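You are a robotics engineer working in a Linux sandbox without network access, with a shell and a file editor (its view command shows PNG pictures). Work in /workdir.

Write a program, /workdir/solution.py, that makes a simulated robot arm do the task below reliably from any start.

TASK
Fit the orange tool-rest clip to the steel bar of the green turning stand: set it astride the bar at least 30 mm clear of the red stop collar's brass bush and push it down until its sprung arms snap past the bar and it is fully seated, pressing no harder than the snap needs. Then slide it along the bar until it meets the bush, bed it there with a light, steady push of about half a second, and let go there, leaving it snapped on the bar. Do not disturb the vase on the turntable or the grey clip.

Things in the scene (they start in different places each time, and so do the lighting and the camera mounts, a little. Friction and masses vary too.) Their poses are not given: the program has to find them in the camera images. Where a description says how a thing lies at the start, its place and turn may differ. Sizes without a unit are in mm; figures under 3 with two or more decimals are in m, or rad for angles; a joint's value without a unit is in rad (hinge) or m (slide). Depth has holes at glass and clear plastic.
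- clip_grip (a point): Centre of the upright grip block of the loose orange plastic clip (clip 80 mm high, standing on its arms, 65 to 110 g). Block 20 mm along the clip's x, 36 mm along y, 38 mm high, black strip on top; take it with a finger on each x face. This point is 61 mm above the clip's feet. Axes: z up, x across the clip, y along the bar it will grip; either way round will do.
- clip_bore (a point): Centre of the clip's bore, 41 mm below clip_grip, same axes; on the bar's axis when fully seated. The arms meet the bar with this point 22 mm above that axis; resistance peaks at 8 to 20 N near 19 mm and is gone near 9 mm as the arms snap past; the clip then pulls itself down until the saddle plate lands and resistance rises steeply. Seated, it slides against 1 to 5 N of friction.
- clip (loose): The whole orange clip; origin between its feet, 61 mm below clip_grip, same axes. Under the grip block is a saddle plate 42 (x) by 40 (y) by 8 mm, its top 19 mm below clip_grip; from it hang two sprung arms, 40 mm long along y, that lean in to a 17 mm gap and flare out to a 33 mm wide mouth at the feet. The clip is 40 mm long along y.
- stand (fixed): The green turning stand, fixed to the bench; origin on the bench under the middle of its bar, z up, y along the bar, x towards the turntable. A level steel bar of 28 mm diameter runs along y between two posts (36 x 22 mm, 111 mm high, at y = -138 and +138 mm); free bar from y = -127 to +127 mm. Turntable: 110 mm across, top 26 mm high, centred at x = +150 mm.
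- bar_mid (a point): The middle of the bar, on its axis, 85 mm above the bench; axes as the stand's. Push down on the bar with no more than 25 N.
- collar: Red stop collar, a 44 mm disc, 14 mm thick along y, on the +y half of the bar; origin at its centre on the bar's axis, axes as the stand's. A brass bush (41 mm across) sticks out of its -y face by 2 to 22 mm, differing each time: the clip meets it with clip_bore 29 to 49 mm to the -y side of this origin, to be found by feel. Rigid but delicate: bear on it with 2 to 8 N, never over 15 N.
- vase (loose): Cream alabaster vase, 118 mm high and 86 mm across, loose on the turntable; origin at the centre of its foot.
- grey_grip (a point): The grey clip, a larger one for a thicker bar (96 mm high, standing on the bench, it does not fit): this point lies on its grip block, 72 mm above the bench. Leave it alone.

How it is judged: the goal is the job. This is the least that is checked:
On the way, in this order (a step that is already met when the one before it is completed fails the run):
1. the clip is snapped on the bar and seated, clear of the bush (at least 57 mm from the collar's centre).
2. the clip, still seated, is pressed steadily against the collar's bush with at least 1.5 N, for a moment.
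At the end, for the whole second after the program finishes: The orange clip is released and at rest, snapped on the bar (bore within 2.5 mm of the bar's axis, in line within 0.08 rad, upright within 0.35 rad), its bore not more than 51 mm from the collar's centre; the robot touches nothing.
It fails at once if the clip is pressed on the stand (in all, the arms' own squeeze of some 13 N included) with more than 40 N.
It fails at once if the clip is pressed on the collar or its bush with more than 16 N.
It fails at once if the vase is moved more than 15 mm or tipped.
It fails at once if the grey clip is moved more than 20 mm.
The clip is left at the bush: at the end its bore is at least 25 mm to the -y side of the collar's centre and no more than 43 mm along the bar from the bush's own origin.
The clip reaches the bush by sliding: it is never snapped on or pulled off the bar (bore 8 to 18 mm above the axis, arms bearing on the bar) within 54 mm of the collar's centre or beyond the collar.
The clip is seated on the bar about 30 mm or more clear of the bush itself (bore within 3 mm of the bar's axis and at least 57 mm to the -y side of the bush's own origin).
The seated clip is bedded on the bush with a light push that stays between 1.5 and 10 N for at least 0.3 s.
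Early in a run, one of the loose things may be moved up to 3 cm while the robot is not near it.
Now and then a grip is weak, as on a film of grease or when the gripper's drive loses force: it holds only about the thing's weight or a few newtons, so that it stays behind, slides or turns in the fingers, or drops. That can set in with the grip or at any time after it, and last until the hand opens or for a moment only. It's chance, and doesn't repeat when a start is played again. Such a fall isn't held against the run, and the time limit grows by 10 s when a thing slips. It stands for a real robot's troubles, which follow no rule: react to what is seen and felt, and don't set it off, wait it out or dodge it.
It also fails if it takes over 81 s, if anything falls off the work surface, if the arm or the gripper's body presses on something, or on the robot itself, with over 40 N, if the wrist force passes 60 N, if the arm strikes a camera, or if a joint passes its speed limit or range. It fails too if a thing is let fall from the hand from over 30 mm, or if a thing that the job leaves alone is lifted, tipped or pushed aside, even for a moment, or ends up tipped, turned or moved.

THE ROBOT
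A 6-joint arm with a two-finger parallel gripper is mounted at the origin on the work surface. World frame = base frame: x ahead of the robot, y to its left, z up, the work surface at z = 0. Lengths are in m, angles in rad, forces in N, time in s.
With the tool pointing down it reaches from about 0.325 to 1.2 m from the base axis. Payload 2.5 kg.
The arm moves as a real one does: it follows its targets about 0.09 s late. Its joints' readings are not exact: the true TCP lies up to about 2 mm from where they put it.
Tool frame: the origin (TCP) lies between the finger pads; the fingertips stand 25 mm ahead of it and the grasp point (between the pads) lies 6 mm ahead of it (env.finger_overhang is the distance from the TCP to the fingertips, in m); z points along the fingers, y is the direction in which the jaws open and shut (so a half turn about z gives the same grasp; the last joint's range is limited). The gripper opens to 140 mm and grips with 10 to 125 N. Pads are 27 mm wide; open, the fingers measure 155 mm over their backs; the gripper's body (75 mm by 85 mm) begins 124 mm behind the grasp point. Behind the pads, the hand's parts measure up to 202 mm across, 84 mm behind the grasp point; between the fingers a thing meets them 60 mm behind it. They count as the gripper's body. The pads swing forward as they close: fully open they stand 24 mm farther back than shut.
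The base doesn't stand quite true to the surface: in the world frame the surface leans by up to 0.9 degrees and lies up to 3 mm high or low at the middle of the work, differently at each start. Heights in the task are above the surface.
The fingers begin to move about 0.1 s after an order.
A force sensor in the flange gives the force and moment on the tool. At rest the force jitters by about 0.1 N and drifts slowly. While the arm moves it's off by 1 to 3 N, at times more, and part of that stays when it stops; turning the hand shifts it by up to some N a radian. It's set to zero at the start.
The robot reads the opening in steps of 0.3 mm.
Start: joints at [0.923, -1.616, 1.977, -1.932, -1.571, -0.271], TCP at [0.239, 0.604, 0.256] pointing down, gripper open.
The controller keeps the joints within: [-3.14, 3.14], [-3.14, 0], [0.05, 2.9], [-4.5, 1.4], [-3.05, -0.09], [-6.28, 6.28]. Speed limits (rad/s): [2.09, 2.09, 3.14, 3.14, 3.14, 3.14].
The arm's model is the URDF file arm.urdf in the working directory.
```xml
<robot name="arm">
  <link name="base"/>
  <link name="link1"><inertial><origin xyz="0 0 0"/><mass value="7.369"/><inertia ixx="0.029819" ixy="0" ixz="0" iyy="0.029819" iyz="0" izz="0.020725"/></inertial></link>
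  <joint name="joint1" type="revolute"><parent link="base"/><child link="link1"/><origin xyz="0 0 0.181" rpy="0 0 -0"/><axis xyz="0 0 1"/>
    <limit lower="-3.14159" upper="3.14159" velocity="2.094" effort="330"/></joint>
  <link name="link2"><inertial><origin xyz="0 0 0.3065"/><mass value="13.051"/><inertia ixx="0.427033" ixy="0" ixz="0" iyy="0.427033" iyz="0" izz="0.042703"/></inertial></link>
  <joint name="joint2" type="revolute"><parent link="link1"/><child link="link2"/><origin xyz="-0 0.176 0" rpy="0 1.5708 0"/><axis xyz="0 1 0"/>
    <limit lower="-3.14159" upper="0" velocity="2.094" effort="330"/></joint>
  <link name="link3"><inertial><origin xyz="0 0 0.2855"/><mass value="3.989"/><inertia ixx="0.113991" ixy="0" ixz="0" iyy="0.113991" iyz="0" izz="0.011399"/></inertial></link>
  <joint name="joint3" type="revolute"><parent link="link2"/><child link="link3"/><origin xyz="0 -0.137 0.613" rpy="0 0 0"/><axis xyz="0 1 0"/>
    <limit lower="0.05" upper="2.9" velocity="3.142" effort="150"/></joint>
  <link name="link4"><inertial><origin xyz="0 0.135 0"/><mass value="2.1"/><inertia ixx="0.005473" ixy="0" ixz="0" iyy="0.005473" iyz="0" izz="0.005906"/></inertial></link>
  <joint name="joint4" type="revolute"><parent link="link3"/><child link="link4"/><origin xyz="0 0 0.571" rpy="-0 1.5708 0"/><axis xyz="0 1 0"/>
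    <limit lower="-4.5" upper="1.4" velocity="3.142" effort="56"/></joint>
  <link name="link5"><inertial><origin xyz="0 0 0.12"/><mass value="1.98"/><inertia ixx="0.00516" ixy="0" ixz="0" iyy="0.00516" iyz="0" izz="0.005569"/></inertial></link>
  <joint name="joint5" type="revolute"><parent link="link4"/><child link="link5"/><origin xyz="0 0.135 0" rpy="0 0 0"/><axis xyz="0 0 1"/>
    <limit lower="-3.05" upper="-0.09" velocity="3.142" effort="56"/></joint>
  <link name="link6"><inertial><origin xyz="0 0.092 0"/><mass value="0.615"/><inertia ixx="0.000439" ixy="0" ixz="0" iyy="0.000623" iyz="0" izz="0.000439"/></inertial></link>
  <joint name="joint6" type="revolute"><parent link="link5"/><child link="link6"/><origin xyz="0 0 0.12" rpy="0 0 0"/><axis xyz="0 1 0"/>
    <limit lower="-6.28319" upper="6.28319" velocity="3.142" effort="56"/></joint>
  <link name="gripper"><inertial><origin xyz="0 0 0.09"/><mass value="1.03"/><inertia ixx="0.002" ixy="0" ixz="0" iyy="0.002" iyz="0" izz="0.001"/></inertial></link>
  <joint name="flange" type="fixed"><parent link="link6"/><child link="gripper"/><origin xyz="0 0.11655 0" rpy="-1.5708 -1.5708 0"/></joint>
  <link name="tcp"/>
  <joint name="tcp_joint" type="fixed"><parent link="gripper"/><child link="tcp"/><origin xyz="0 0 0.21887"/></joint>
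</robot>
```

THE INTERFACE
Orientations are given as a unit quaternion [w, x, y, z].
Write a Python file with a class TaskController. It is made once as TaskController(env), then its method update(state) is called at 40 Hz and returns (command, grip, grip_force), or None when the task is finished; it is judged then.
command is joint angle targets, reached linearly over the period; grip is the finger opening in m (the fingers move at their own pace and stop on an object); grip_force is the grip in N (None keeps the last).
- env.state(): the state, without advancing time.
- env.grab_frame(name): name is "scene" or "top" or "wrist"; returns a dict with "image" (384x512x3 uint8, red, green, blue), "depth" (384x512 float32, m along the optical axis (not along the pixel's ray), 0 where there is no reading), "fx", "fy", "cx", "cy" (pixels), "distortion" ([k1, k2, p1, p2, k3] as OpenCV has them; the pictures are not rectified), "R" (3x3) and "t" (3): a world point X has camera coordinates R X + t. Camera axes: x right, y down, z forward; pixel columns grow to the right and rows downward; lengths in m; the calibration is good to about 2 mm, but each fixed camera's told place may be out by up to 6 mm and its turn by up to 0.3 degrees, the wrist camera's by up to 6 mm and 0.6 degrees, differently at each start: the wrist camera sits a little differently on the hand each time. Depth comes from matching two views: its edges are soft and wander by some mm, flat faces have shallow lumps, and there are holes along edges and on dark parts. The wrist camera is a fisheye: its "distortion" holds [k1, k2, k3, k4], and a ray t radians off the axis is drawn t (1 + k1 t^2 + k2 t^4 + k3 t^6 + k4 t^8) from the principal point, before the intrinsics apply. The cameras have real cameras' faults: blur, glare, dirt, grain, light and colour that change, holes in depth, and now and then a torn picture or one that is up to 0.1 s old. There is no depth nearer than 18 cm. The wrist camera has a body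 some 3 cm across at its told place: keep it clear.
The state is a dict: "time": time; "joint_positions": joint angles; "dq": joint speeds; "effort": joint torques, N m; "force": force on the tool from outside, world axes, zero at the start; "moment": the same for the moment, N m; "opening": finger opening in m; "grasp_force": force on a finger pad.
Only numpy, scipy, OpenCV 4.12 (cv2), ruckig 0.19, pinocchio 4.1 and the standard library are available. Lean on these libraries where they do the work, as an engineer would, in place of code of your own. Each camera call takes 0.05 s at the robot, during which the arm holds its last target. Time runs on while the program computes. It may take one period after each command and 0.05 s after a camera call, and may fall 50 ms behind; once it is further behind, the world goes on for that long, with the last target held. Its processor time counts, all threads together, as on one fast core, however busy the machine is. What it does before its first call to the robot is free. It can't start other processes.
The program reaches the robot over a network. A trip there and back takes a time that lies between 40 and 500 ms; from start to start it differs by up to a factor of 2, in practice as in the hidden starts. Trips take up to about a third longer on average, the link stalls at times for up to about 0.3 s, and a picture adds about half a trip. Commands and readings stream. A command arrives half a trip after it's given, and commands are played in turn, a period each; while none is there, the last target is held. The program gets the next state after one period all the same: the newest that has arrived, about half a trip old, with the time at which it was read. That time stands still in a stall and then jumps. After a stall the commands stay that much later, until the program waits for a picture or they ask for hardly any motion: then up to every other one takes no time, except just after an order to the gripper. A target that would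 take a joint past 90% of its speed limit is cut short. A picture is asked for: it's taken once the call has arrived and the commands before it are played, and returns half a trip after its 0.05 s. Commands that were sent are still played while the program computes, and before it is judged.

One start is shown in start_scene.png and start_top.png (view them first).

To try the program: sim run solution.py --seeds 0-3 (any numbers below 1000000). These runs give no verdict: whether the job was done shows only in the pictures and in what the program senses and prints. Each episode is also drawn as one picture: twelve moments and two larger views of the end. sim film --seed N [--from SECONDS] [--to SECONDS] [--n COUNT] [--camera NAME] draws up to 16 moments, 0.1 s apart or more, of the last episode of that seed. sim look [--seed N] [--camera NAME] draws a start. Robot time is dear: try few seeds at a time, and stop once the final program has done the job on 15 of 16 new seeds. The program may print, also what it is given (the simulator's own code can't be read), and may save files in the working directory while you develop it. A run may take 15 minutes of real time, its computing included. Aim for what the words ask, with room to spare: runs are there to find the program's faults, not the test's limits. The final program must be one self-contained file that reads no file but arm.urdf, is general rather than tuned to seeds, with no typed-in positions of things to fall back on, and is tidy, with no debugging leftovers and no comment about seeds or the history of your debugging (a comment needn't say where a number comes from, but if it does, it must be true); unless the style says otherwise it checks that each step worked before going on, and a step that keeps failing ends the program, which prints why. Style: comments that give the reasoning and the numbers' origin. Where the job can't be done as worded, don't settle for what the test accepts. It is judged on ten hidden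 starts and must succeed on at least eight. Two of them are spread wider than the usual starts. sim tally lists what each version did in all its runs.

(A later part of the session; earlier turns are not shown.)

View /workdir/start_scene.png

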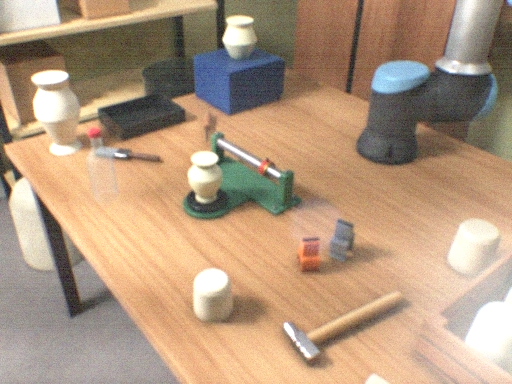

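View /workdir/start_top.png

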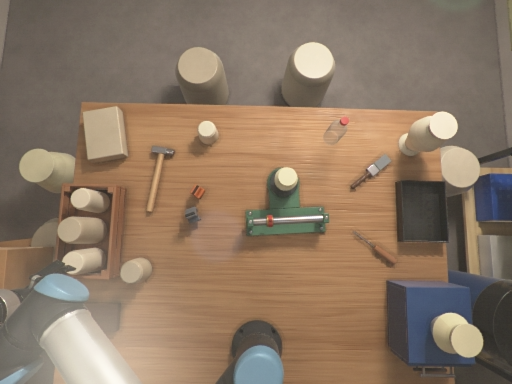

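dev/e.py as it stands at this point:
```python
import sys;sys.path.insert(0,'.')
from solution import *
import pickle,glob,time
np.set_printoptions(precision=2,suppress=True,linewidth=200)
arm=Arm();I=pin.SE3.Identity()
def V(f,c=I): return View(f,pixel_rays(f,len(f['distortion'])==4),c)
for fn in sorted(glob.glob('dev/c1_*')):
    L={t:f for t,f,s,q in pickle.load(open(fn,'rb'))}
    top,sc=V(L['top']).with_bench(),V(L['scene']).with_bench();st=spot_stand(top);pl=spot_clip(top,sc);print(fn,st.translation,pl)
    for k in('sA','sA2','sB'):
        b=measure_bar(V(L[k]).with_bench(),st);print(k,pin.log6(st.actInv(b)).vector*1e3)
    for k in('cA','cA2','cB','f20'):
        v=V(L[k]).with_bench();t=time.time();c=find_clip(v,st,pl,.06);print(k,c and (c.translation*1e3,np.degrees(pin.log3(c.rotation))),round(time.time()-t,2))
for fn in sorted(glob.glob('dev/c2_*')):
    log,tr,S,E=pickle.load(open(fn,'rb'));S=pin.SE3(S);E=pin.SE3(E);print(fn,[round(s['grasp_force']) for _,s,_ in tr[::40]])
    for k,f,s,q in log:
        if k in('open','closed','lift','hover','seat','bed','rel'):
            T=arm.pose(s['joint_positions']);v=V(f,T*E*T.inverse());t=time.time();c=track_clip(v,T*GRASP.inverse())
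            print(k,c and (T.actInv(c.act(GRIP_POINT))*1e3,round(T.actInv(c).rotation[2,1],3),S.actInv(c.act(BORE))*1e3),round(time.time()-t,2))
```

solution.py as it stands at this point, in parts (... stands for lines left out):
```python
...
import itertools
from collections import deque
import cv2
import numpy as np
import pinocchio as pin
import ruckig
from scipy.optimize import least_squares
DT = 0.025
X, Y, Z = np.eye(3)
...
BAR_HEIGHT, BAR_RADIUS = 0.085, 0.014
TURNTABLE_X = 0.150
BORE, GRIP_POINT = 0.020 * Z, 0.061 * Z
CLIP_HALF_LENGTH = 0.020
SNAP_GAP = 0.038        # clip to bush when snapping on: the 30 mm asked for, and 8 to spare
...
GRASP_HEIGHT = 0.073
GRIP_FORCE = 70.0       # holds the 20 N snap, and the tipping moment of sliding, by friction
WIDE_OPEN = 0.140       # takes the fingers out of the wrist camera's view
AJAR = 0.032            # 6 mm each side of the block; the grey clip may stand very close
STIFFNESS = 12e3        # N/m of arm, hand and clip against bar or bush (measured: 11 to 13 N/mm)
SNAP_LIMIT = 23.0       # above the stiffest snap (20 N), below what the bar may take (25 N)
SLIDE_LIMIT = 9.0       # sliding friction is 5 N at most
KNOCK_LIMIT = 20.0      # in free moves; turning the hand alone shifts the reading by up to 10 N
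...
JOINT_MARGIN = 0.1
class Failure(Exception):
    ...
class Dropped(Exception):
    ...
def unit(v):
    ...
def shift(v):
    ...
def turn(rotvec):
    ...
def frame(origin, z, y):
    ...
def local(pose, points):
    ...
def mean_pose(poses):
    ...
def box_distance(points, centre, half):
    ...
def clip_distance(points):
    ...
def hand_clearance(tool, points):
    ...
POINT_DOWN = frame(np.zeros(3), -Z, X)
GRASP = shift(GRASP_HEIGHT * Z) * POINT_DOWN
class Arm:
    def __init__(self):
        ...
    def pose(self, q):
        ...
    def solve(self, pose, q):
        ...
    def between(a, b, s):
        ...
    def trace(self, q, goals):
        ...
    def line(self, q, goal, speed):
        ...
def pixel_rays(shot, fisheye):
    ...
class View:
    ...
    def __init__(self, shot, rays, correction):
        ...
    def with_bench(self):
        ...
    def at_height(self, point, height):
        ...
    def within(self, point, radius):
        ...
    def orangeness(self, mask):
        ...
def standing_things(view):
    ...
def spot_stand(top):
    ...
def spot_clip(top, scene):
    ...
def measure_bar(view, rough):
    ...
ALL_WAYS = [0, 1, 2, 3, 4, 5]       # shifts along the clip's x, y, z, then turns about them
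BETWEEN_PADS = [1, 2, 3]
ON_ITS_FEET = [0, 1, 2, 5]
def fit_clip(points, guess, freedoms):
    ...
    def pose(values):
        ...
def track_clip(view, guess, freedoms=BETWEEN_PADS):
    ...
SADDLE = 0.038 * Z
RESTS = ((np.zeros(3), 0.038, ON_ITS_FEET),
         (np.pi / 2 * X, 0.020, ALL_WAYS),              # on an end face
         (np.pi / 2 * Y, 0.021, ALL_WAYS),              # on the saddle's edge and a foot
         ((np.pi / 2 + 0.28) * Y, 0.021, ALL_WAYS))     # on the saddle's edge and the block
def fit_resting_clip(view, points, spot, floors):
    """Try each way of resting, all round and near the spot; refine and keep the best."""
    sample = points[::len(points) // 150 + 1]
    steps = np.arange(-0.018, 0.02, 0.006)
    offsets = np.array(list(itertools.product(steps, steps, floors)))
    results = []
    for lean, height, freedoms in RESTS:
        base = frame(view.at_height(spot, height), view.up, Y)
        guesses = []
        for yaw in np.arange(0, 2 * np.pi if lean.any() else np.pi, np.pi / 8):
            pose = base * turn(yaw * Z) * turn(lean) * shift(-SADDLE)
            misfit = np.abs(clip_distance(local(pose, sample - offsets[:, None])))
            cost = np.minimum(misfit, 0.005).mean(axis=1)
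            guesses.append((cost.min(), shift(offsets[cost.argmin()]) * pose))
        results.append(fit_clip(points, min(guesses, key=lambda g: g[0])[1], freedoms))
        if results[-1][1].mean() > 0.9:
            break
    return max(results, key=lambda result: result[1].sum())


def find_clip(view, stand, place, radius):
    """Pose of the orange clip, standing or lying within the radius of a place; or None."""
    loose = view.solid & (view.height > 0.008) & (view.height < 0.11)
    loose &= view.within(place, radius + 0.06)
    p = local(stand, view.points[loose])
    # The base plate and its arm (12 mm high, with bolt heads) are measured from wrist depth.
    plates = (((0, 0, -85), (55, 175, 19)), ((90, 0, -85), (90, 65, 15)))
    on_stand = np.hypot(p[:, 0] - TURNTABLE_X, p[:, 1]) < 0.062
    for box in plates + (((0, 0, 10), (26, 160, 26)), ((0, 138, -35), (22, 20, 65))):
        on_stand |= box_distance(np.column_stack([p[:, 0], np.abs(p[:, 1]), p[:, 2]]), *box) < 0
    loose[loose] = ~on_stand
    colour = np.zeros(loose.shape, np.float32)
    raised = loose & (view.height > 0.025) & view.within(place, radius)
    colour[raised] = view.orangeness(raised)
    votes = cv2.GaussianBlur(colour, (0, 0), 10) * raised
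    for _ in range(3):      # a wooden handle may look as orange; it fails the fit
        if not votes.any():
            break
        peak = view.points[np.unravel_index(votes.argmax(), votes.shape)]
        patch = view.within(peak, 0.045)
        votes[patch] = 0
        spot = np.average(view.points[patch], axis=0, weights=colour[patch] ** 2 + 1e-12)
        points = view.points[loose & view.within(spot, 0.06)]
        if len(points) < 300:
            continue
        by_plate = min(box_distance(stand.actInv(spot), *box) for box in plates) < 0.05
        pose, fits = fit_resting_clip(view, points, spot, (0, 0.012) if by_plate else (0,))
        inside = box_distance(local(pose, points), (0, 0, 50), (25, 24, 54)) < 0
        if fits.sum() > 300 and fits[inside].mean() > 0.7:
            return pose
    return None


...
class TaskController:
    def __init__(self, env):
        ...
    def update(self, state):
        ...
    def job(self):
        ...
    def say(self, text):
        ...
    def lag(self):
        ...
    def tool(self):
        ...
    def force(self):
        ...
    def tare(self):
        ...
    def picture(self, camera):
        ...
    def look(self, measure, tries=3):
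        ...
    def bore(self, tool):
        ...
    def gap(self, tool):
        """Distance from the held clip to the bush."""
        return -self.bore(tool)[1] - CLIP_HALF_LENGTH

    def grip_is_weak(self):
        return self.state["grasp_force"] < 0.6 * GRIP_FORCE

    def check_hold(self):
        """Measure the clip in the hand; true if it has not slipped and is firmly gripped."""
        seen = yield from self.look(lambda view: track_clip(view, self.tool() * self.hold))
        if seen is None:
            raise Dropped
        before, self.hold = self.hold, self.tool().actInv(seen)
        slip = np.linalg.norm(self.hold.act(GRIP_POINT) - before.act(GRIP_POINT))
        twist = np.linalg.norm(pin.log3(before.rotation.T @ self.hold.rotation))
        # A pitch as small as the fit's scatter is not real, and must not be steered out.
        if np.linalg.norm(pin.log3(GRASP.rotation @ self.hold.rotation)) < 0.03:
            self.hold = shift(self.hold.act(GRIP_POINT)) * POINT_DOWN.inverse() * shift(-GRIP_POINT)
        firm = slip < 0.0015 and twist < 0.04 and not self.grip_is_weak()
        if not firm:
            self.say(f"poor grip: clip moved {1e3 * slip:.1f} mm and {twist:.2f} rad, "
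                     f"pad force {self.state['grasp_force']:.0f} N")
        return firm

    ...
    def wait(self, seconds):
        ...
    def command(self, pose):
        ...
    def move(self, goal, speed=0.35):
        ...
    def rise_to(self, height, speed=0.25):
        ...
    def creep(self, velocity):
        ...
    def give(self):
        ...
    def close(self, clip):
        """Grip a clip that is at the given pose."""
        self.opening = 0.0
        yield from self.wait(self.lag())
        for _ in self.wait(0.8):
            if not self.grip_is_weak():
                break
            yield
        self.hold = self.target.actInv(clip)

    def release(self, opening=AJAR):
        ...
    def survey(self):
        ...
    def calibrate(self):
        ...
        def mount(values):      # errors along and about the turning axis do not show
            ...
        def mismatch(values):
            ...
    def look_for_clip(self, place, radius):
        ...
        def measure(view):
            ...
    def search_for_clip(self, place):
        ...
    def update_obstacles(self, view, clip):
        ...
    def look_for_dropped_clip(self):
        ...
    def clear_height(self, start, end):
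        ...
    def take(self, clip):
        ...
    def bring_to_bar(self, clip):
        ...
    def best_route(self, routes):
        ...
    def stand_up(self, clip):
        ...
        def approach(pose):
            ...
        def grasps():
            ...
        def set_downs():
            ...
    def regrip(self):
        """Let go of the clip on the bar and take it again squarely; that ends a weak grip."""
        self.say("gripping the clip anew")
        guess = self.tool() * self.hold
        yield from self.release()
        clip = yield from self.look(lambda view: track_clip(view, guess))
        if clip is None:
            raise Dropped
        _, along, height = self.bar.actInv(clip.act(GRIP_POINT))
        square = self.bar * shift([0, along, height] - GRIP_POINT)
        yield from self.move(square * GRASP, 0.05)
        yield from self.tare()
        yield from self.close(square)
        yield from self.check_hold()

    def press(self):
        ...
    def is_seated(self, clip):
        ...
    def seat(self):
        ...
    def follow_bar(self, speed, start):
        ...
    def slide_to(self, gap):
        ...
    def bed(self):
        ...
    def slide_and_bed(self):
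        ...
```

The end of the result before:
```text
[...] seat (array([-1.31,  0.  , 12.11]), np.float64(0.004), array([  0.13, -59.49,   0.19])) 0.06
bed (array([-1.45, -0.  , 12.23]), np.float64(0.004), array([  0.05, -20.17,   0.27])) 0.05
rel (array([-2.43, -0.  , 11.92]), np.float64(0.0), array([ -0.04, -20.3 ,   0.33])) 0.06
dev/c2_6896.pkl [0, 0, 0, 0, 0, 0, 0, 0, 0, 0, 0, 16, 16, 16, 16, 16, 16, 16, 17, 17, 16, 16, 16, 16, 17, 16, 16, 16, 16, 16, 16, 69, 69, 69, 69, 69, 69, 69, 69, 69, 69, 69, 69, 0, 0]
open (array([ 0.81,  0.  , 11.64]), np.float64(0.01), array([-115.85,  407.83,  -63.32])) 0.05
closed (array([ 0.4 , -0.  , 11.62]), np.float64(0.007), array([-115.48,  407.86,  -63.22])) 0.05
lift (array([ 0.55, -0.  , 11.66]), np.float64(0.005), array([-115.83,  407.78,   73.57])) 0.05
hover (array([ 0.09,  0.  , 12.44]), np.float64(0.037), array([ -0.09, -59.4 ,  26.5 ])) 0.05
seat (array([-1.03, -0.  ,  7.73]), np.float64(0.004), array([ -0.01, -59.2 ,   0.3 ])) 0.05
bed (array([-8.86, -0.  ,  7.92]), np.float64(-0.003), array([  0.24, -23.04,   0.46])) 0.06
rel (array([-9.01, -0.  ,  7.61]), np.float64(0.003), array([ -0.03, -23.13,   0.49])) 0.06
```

```bash
cd /workdir; cat > dev/f.py <<'E'
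import sys;sys.path.insert(0,'.')
import solution as S
from solution import *
import pickle,glob,time
np.set_printoptions(precision=2,suppress=True,linewidth=200)
I=pin.SE3.Identity()
def V(f,c=I): return View(f,pixel_rays(f,len(f['distortion'])==4),c)
ims=[];o=S.fit_resting_clip
def frc(view,points,spot,floors):
    pose,fits=o(view,points,spot,floors);im=np.zeros((300,900,3),'u1');p=local(pose,points);d=clip_distance(p)
    inside = box_distance(p, (0, 0, 50), (25, 24, 54)) < 0
    print('  spot',spot*1e3,pose.act(SADDLE)*1e3,len(points),fits.mean(),fits[inside].mean(),pose.rotation[2])
    for a,f,e in zip(p,fits,d):
        for k,(u,v) in enumerate(((a[0],a[1]),(a[0],.04-a[2]),(a[1],.04-a[2]))):
            if max(abs(u),abs(v))<.059: im[int(150+v*2500),int(150+300*k+u*2500)]=(0,255,0) if f else (0,0,255) if e>0 else (255,200,0)
    ims.append(im);return pose,fits
S.fit_resting_clip=frc
if __name__=='__main__':
  for n in (37056,40256):
    L={t:f for t,f,s,q in pickle.load(open(f'dev/c1_{n}.pkl','rb'))}
    top,sc=V(L['top']).with_bench(),V(L['scene']).with_bench();st=spot_stand(top);pl=spot_clip(top,sc)
    for k in('cA','cB','f20'):
        print(k,find_clip(V(L[k]).with_bench(),st,pl,.06) is not None)
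  ims+=[ims[0]*0]*(len(ims)%2)
  cv2.imwrite('dev/m.png',np.vstack([np.hstack(ims[i:i+2]) for i in range(0,len(ims),2)]))
E
python3 dev/f.py
```

View /workdir/dev/m.png

```text
  spot [475.19 204.71  55.28] [470.35 224.12  49.1 ] 3249 0.4438288704216682 0.5995841995841996 [-0.84  0.03  0.53]
cA False
  spot [477.02 197.26  53.94] [473.39 206.89  32.48] 2478 0.7114608555286521 0.9860178970917226 [-0.  0.  1.]
cB True
  spot [476.03 204.28  55.23] [466.93 226.86  61.61] 1775 0.3408450704225352 0.3931124106562703 [-0.12  0.97  0.19]
f20 False
  spot [485.05 111.8   58.79] [489.25 104.    40.28] 1904 0.8503151260504201 0.9741275571600482 [-0.01  0.01  1.  ]
cA True
  spot [491.79 102.69  62.68] [497.12 109.98  40.28] 2212 0.6966546112115732 0.9710144927536232 [-0.01  0.01  1.  ]
cB True
  spot [483.96 114.19  59.4 ] [488.69 101.76  40.47] 533 0.801125703564728 0.9405286343612335 [-0.01  0.01  1.  ]
f20 True
```

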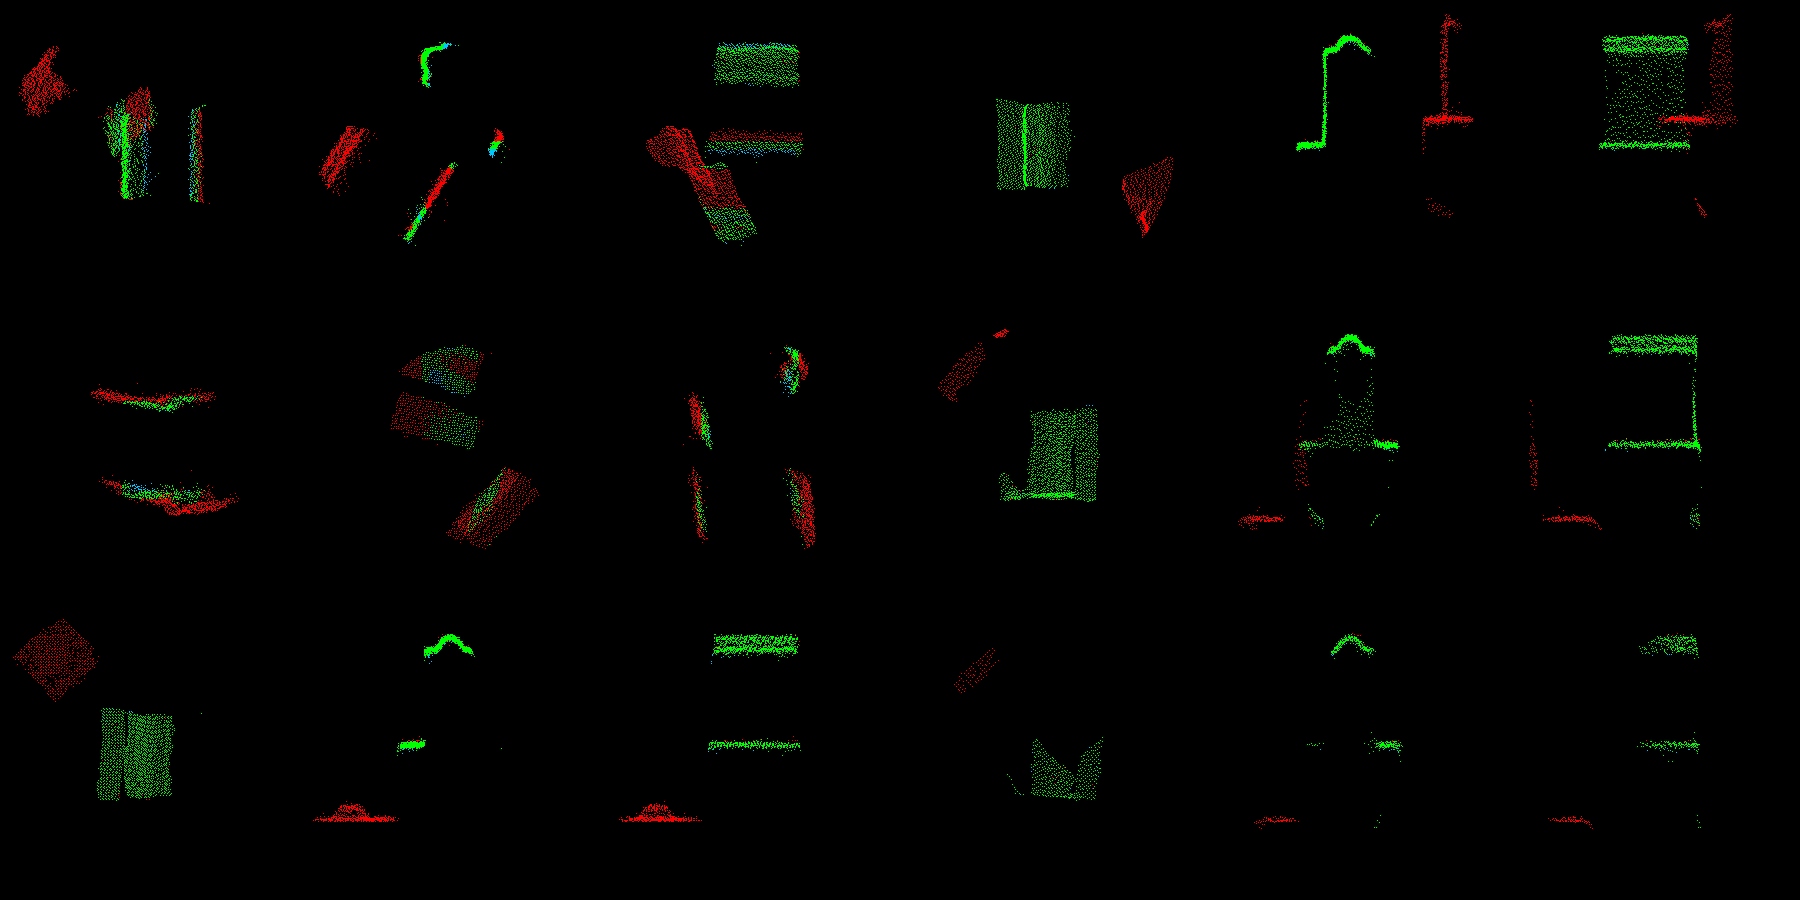

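```bash
cd /workdir; python3 - <<'E'
s=open('solution.py').read()
def rep(a,b):
    global s
    assert s.count(a)==1,a
    s=s.replace(a,b)
rep('''        results.append(fit_clip(points, min(guesses, key=lambda g: g[0])[1], freedoms))
        if results[-1][1].mean() > 0.9:
            break
    return max(results, key=lambda result: result[1].sum())
''','''        for _, guess in sorted(guesses, key=lambda g: g[0])[:3]:
            pose, fits = fit_clip(points, guess, freedoms)
            results.append((fits.mean(), pose))
        share, best = max(results, key=lambda result: result[0])
        if share > 0.9 and not lean.any():
            break
    return best
''')
rep('''    raised = loose & (view.height > 0.025) & view.within(place, radius)
    colour[raised] = view.orangeness(raised)
    votes = cv2.GaussianBlur(colour, (0, 0), 10) * raised
''','''    colour[loose] = view.orangeness(loose)
    colour = cv2.medianBlur(colour, 3) * loose
    nearby_colour = cv2.dilate(colour, np.ones((11, 11)))      # takes in the black strip
    raised = loose & (view.height > 0.025) & view.within(place, radius)
    votes = cv2.GaussianBlur(colour ** 2 * raised, (0, 0), 10) * raised
''')
rep('''        points = view.points[loose & view.within(spot, 0.06)]
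        if len(points) < 300:
            continue
''','''        around = loose & view.within(spot, 0.06)
        orange = around & (nearby_colour > 0.45 * colour[patch].max())
        if orange.sum() < 300:
            continue
''')
rep('''        pose, fits = fit_resting_clip(view, points, spot, (0, 0.012) if by_plate else (0,))
        inside = box_distance(local(pose, points), (0, 0, 50), (25, 24, 54)) < 0
        if fits.sum() > 300 and fits[inside].mean() > 0.7:
''','''        pose = fit_resting_clip(view, view.points[orange], spot, (0, 0.012) if by_plate else (0,))
        p = local(pose, view.points[around])
        fits = np.abs(clip_distance(p[box_distance(p, (0, 0, 50), (25, 24, 54)) < 0])) < 0.0015
        if fits.sum() > 300 and fits.mean() > 0.75:
''')
rep('''        """Grip a clip that is at the given pose."""
        self.opening = 0.0
        yield from self.wait(self.lag())
        for _ in self.wait(0.8):
            if not self.grip_is_weak():
                break
            yield
        self.hold = self.target.actInv(clip)
''','''        """Grip a clip that is at the given pose, again if the pads do not reach their force."""
        opening = self.opening
        for _ in range(4):
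            self.opening = 0.0
            for _ in self.wait(self.lag() + 0.8):
                if not self.grip_is_weak():
                    break
                yield
            self.hold = self.target.actInv(clip)
            yield from self.measure_hold()
            if not self.grip_is_weak():
                return
            self.say(f"weak grip: pad force {self.state['grasp_force']:.0f} N")
            yield from self.release(opening)
        raise Failure("the hand does not grip firmly")
''')
a=s.index('    def check_hold');b=s.index('        firm = slip')
s=s[:a]+'''    def measure_hold(self):
        seen = yield from self.look(lambda view: track_clip(view, self.tool() * self.hold))
        if seen is None:
            raise Dropped
        self.hold = self.tool().actInv(seen)
        # A pitch as small as the fit's scatter is not real, and must not be steered out.
        if np.linalg.norm(pin.log3(GRASP.rotation @ self.hold.rotation)) < 0.02:
            self.hold = shift(self.hold.act(GRIP_POINT)) * POINT_DOWN.inverse() * shift(-GRIP_POINT)

    def check_hold(self):
        """Measure the clip in the hand; true if it has not slipped and is firmly gripped."""
        before = self.hold
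        yield from self.measure_hold()
        slip = np.linalg.norm(self.hold.act(GRIP_POINT) - before.act(GRIP_POINT))
        twist = np.linalg.norm(pin.log3(before.rotation.T @ self.hold.rotation))
'''+s[b:]
rep('''        yield from self.close(square)
        yield from self.check_hold()
''','''        yield from self.close(square)
''')
open('solution.py','w').write(s)
E
cat > dev/g.py <<'E'
import sys;sys.path.insert(0,'.')
from solution import *
import pickle,glob
def V(f,c=pin.SE3.Identity()): return View(f,pixel_rays(f,len(f['distortion'])==4),c)
for fn in sorted(glob.glob('dev/c1_*')):
    L={t:f for t,f,s,q in pickle.load(open(fn,'rb'))}
    st=spot_stand(V(L['top']).with_bench());v=V(L['sA']).with_bench();p=local(st,v.points[v.solid&(v.height>.007)&(v.height<.02)])*1e3
    k=(abs(p[:,1])>70)&(abs(p[:,1])<190)&(abs(p[:,0])<80);k2=(p[:,0]>60)&(p[:,0]<90)&(abs(p[:,1])<100)
    print(np.percentile(p[k],[.1,50,99.9],axis=0).T.round(1).tolist(),np.percentile(p[k2],[.1,50,99.9],axis=0).T.round(1).tolist())
E
python3 dev/g.py; python3 dev/e.py | grep -E '^(c[AB]|f20)'
```

```text
[[-53.9, -27.2, 45.9], [-148.6, 84.3, 158.7], [-79.7, -74.2, -67.2]] [[60.1, 75.0, 90.0], [-55.5, 6.7, 63.7], [-79.5, -74.6, -72.1]]
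[[-79.5, -13.0, 59.0], [-146.7, 85.4, 162.1], [-79.0, -73.9, -67.2]] [[60.1, 74.9, 89.9], [-53.0, 8.9, 66.0], [-77.9, -73.3, -70.7]]
[[-59.7, -31.1, 40.8], [-159.8, 75.7, 175.8], [-71.0, -65.0, -57.7]] [[60.0, 74.6, 90.0], [-67.1, -3.4, 51.6], [-70.1, -65.3, -57.8]]
[[-55.6, -26.7, 45.9], [-157.3, 74.2, 150.4], [-79.2, -73.5, -66.8]] [[60.0, 74.9, 89.9], [-60.6, 0.4, 56.5], [-78.8, -74.2, -71.9]]
[[-54.7, -28.1, 45.5], [-147.3, 83.1, 160.2], [-69.9, -65.0, -58.3]] [[60.0, 74.9, 89.9], [-54.1, 7.1, 63.4], [-69.2, -65.2, -62.8]]
cA (array([564.1 , 255.54,   0.49]), array([  1.09,  -0.04, 147.51])) 0.12
cA2 (array([564.23, 255.31,   0.48]), array([  1.1 ,  -0.04, 148.34])) 0.17
cB (array([574.04, 259.42,   0.55]), array([  0.35,  -0.01, 149.06])) 0.1
f20 (array([564.  , 254.72,   0.44]), array([  1.09,  -0.04, 148.11])) 0.09
cA (array([480.11, 195.58,  -5.7 ]), array([ -1.22,   0.06, 101.31])) 0.13
cA2 (array([480.09, 195.59,  -5.69]), array([ -1.22,   0.05, 100.77])) 0.12
cB (array([476.65, 207.35,  -5.52]), array([ -0.1 ,   0.18, 100.89])) 0.12
f20 (array([481.45, 195.75,  -5.76]), array([ -1.22,   0.05, 100.71])) 0.1
cA (array([488.84, 103.79,   2.35]), array([ 0.08,  0.91, 66.14])) 0.15
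cA2 (array([488.67, 103.5 ,   2.35]), array([ 0.09,  0.9 , 66.1 ])) 0.16
cB (array([492.95, 111.86,   2.32]), array([ 0.31,  0.57, 67.73])) 0.14
f20 (array([488.48, 102.07,   2.48]), array([ 0.07,  0.9 , 63.91])) 0.1
cA (array([646.38, 148.23,   6.67]), array([  0.72,  -0.49, 165.85])) 0.1
cA2 (array([646.26, 148.45,   6.78]), array([  0.71,  -0.5 , 166.27])) 0.12
cB (array([647.28, 155.29,   6.61]), array([  0.25,  -0.48, -10.55])) 0.09
f20 None 0.02
cA (array([456.88, 234.48,   3.01]), array([  0.57,   0.34, 137.14])) 0.13
cA2 (array([455.27, 233.  ,   2.94]), array([  0.57,   0.34, 137.07])) 0.11
cB (array([449.68, 228.23,   2.96]), array([  0.26,   1.28, 136.02])) 0.11
f20 (array([454.86, 232.55,   3.32]), array([  0.56,   0.33, 135.66])) 0.08
```

```bash
cd /workdir; python3 - <<'E'
s=open('solution.py').read()
def rep(a,b):
    global s
    assert s.count(a)==1,a
    s=s.replace(a,b)
rep('''        fits = np.abs(clip_distance(p[box_distance(p, (0, 0, 50), (25, 24, 54)) < 0])) < 0.0015
        if fits.sum() > 300 and fits.mean() > 0.75:
''','''        p = p[box_distance(p, (0, 0, 50), (25, 24, 54)) < 0]
        fits = np.abs(clip_distance(p)) < 0.0015
        if fits.sum() > 300 and fits.mean() > 0.75:
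            if abs(pose.rotation[2, 1]) < 0.5:
                # End faces seen edge-on leave the fit some play along y: take the middle.
                pose = pose * shift(np.percentile(p[fits, 1], [3, 97]).mean() * Y)
''')
open('solution.py','w').write(s)
E
cat > dev/run.sh <<'E'
#!/bin/bash
cd /workdir; cat solution.py dev/wrap.py $2 > dev/logged.py; sim run dev/logged.py --seeds $1
E
chmod +x dev/run.sh; dev/run.sh 0-3
```

```text
seed 0: ran (40.18 s, 0.57 s of it while the program computed)
  peaks (forces smoothed over 0.04 s; joint_speed as a share of its limit): {'wrist_N': 10.64, 'joint_speed': 0.64}
  printed:
     12.6 s     [hold d=[-0.1  0.   0.1] pitch=0.009 bore=[ 36.8 290.8 -57. ]]
     15.8 s     [hold d=[0.1 0.  0. ] pitch=-0.010 bore=[ -0.2 -57.7  68.1]]
     24.6 s  the clip has landed; greatest push 12.2 N
     25.1 s     [hold d=[-0. -0. -0.] pitch=0.004 bore=[  0.1 -58.   -0.7]]
     27.7 s     [hold d=[-0.1  0.  -0. ] pitch=0.001 bore=[ -0.  -41.   -0.5]]
     29.9 s     [hold d=[-0.  0. -0.] pitch=0.001 bore=[  0.  -26.   -0.5]]
     36.7 s  bedded with 3.2 N over 1.4 N of friction
     36.7 s     [gap -0.81 lag 0.250 F [-0.2 -4.6  0.8]]
     38.7 s  done: the clip is on the bar, at the bush
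       [last seen bore [  0.1 -19.1  -0.5] [ 0.003  0.    -0.   ] ] dev/r_46768.pkl
seed 1: ran (38.83 s, 0.59 s of it while the program computed)
  peaks (forces smoothed over 0.04 s; joint_speed as a share of its limit): {'wrist_N': 12.57, 'joint_speed': 0.64}
  printed:
     12.4 s     [hold d=[-0.1  0.  -0.1] pitch=0.003 bore=[-35.3 149.  -56.7]]
     15.2 s     [hold d=[-0.  0.  0.] pitch=0.004 bore=[ -0.6 -57.9  70.7]]
     23.1 s  the clip has landed; greatest push 13.6 N
     23.6 s     [hold d=[-0. -0.  0.] pitch=-0.003 bore=[ -0.  -58.    0.1]]
     25.9 s     [hold d=[0. 0. 0.] pitch=-0.000 bore=[  0.1 -41.1   0.1]]
     28.0 s     [hold d=[ 0.1  0.  -0.1] pitch=0.003 bore=[  0.1 -26.    0.2]]
     35.4 s  bedded with 2.7 N over 2.9 N of friction
     35.4 s     [gap -1.02 lag 0.250 F [-0.3 -5.6  0.7]]
     37.4 s  done: the clip is on the bar, at the bush
       [last seen bore [  0.1 -19.4   0.4] [ 0.004 -0.    -0.   ] ] dev/r_40256.pkl
seed 2: ran (42.79 s, 0.56 s of it while the program computed)
  peaks (forces smoothed over 0.04 s; joint_speed as a share of its limit): {'wrist_N': 10.06, 'joint_speed': 0.64}
  printed:
     14.4 s     [hold d=[-0.1  0.   0.1] pitch=0.003 bore=[-116.6  407.6  -55.7]]
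     18.1 s     [hold d=[-0.1 -0.  -0.1] pitch=0.004 bore=[ -0.1 -57.7  73.6]]
     26.2 s  the clip has landed; greatest push 11.5 N
     26.8 s     [hold d=[-0.1 -0.   0.1] pitch=0.003 bore=[ -0.1 -58.1   0.3]]
     29.2 s     [hold d=[-0.1  0.  -0. ] pitch=0.002 bore=[ -0.2 -41.4   0.4]]
     31.4 s     [hold d=[ 0.2 -0.  -0. ] pitch=0.005 bore=[ -0.3 -26.    0.5]]
     39.2 s  bedded with 2.6 N over 3.2 N of friction
     39.2 s     [gap -0.25 lag 0.300 F [-0.1 -5.8  0.9]]
     41.3 s  done: the clip is on the bar, at the bush
       [last seen bore [ -0.4 -19.8   0.5] [ 0.002  0.    -0.   ] ] dev/r_6896.pkl
seed 3: ran (38.57 s, 0.55 s of it while the program computed)
  peaks (forces smoothed over 0.04 s; joint_speed as a share of its limit): {'wrist_N': 13.08, 'joint_speed': 0.64}
  printed:
     12.4 s     [hold d=[0.1 0.  0.2] pitch=-0.008 bore=[ 35.  199.4 -56.7]]
     15.5 s     [hold d=[ 0.2 -0.  -0. ] pitch=-0.007 bore=[  0.5 -57.8  68. ]]
     23.3 s  the clip has landed; greatest push 13.5 N
     23.8 s     [hold d=[-0.4  0.  -0.1] pitch=-0.000 bore=[ -0.1 -58.4   0. ]]
     26.0 s     [hold d=[ 0.4 -0.   0.1] pitch=-0.004 bore=[ -0.1 -41.4  -0. ]]
     28.0 s     [hold d=[-0.1 -0.  -0. ] pitch=-0.004 bore=[ -0.1 -26.2   0.1]]
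     35.0 s  bedded with 2.9 N over 3.2 N of friction
     35.0 s     [gap -0.95 lag 0.225 F [-0.5 -6.1  0.5]]
     37.0 s  done: the clip is on the bar, at the bush
       [last seen bore [ -0.1 -19.    0.2] [ 0.004 -0.    -0.   ] ] dev/r_21024.pkl
seed 0 drawn, picture: /workdir/pics/film_14_0.png
seed 1 drawn, picture: /workdir/pics/film_14_1.png
seed 2 drawn, picture: /workdir/pics/film_14_2.png
seed 3 drawn, picture: /workdir/pics/film_14_3.png
4 run
```

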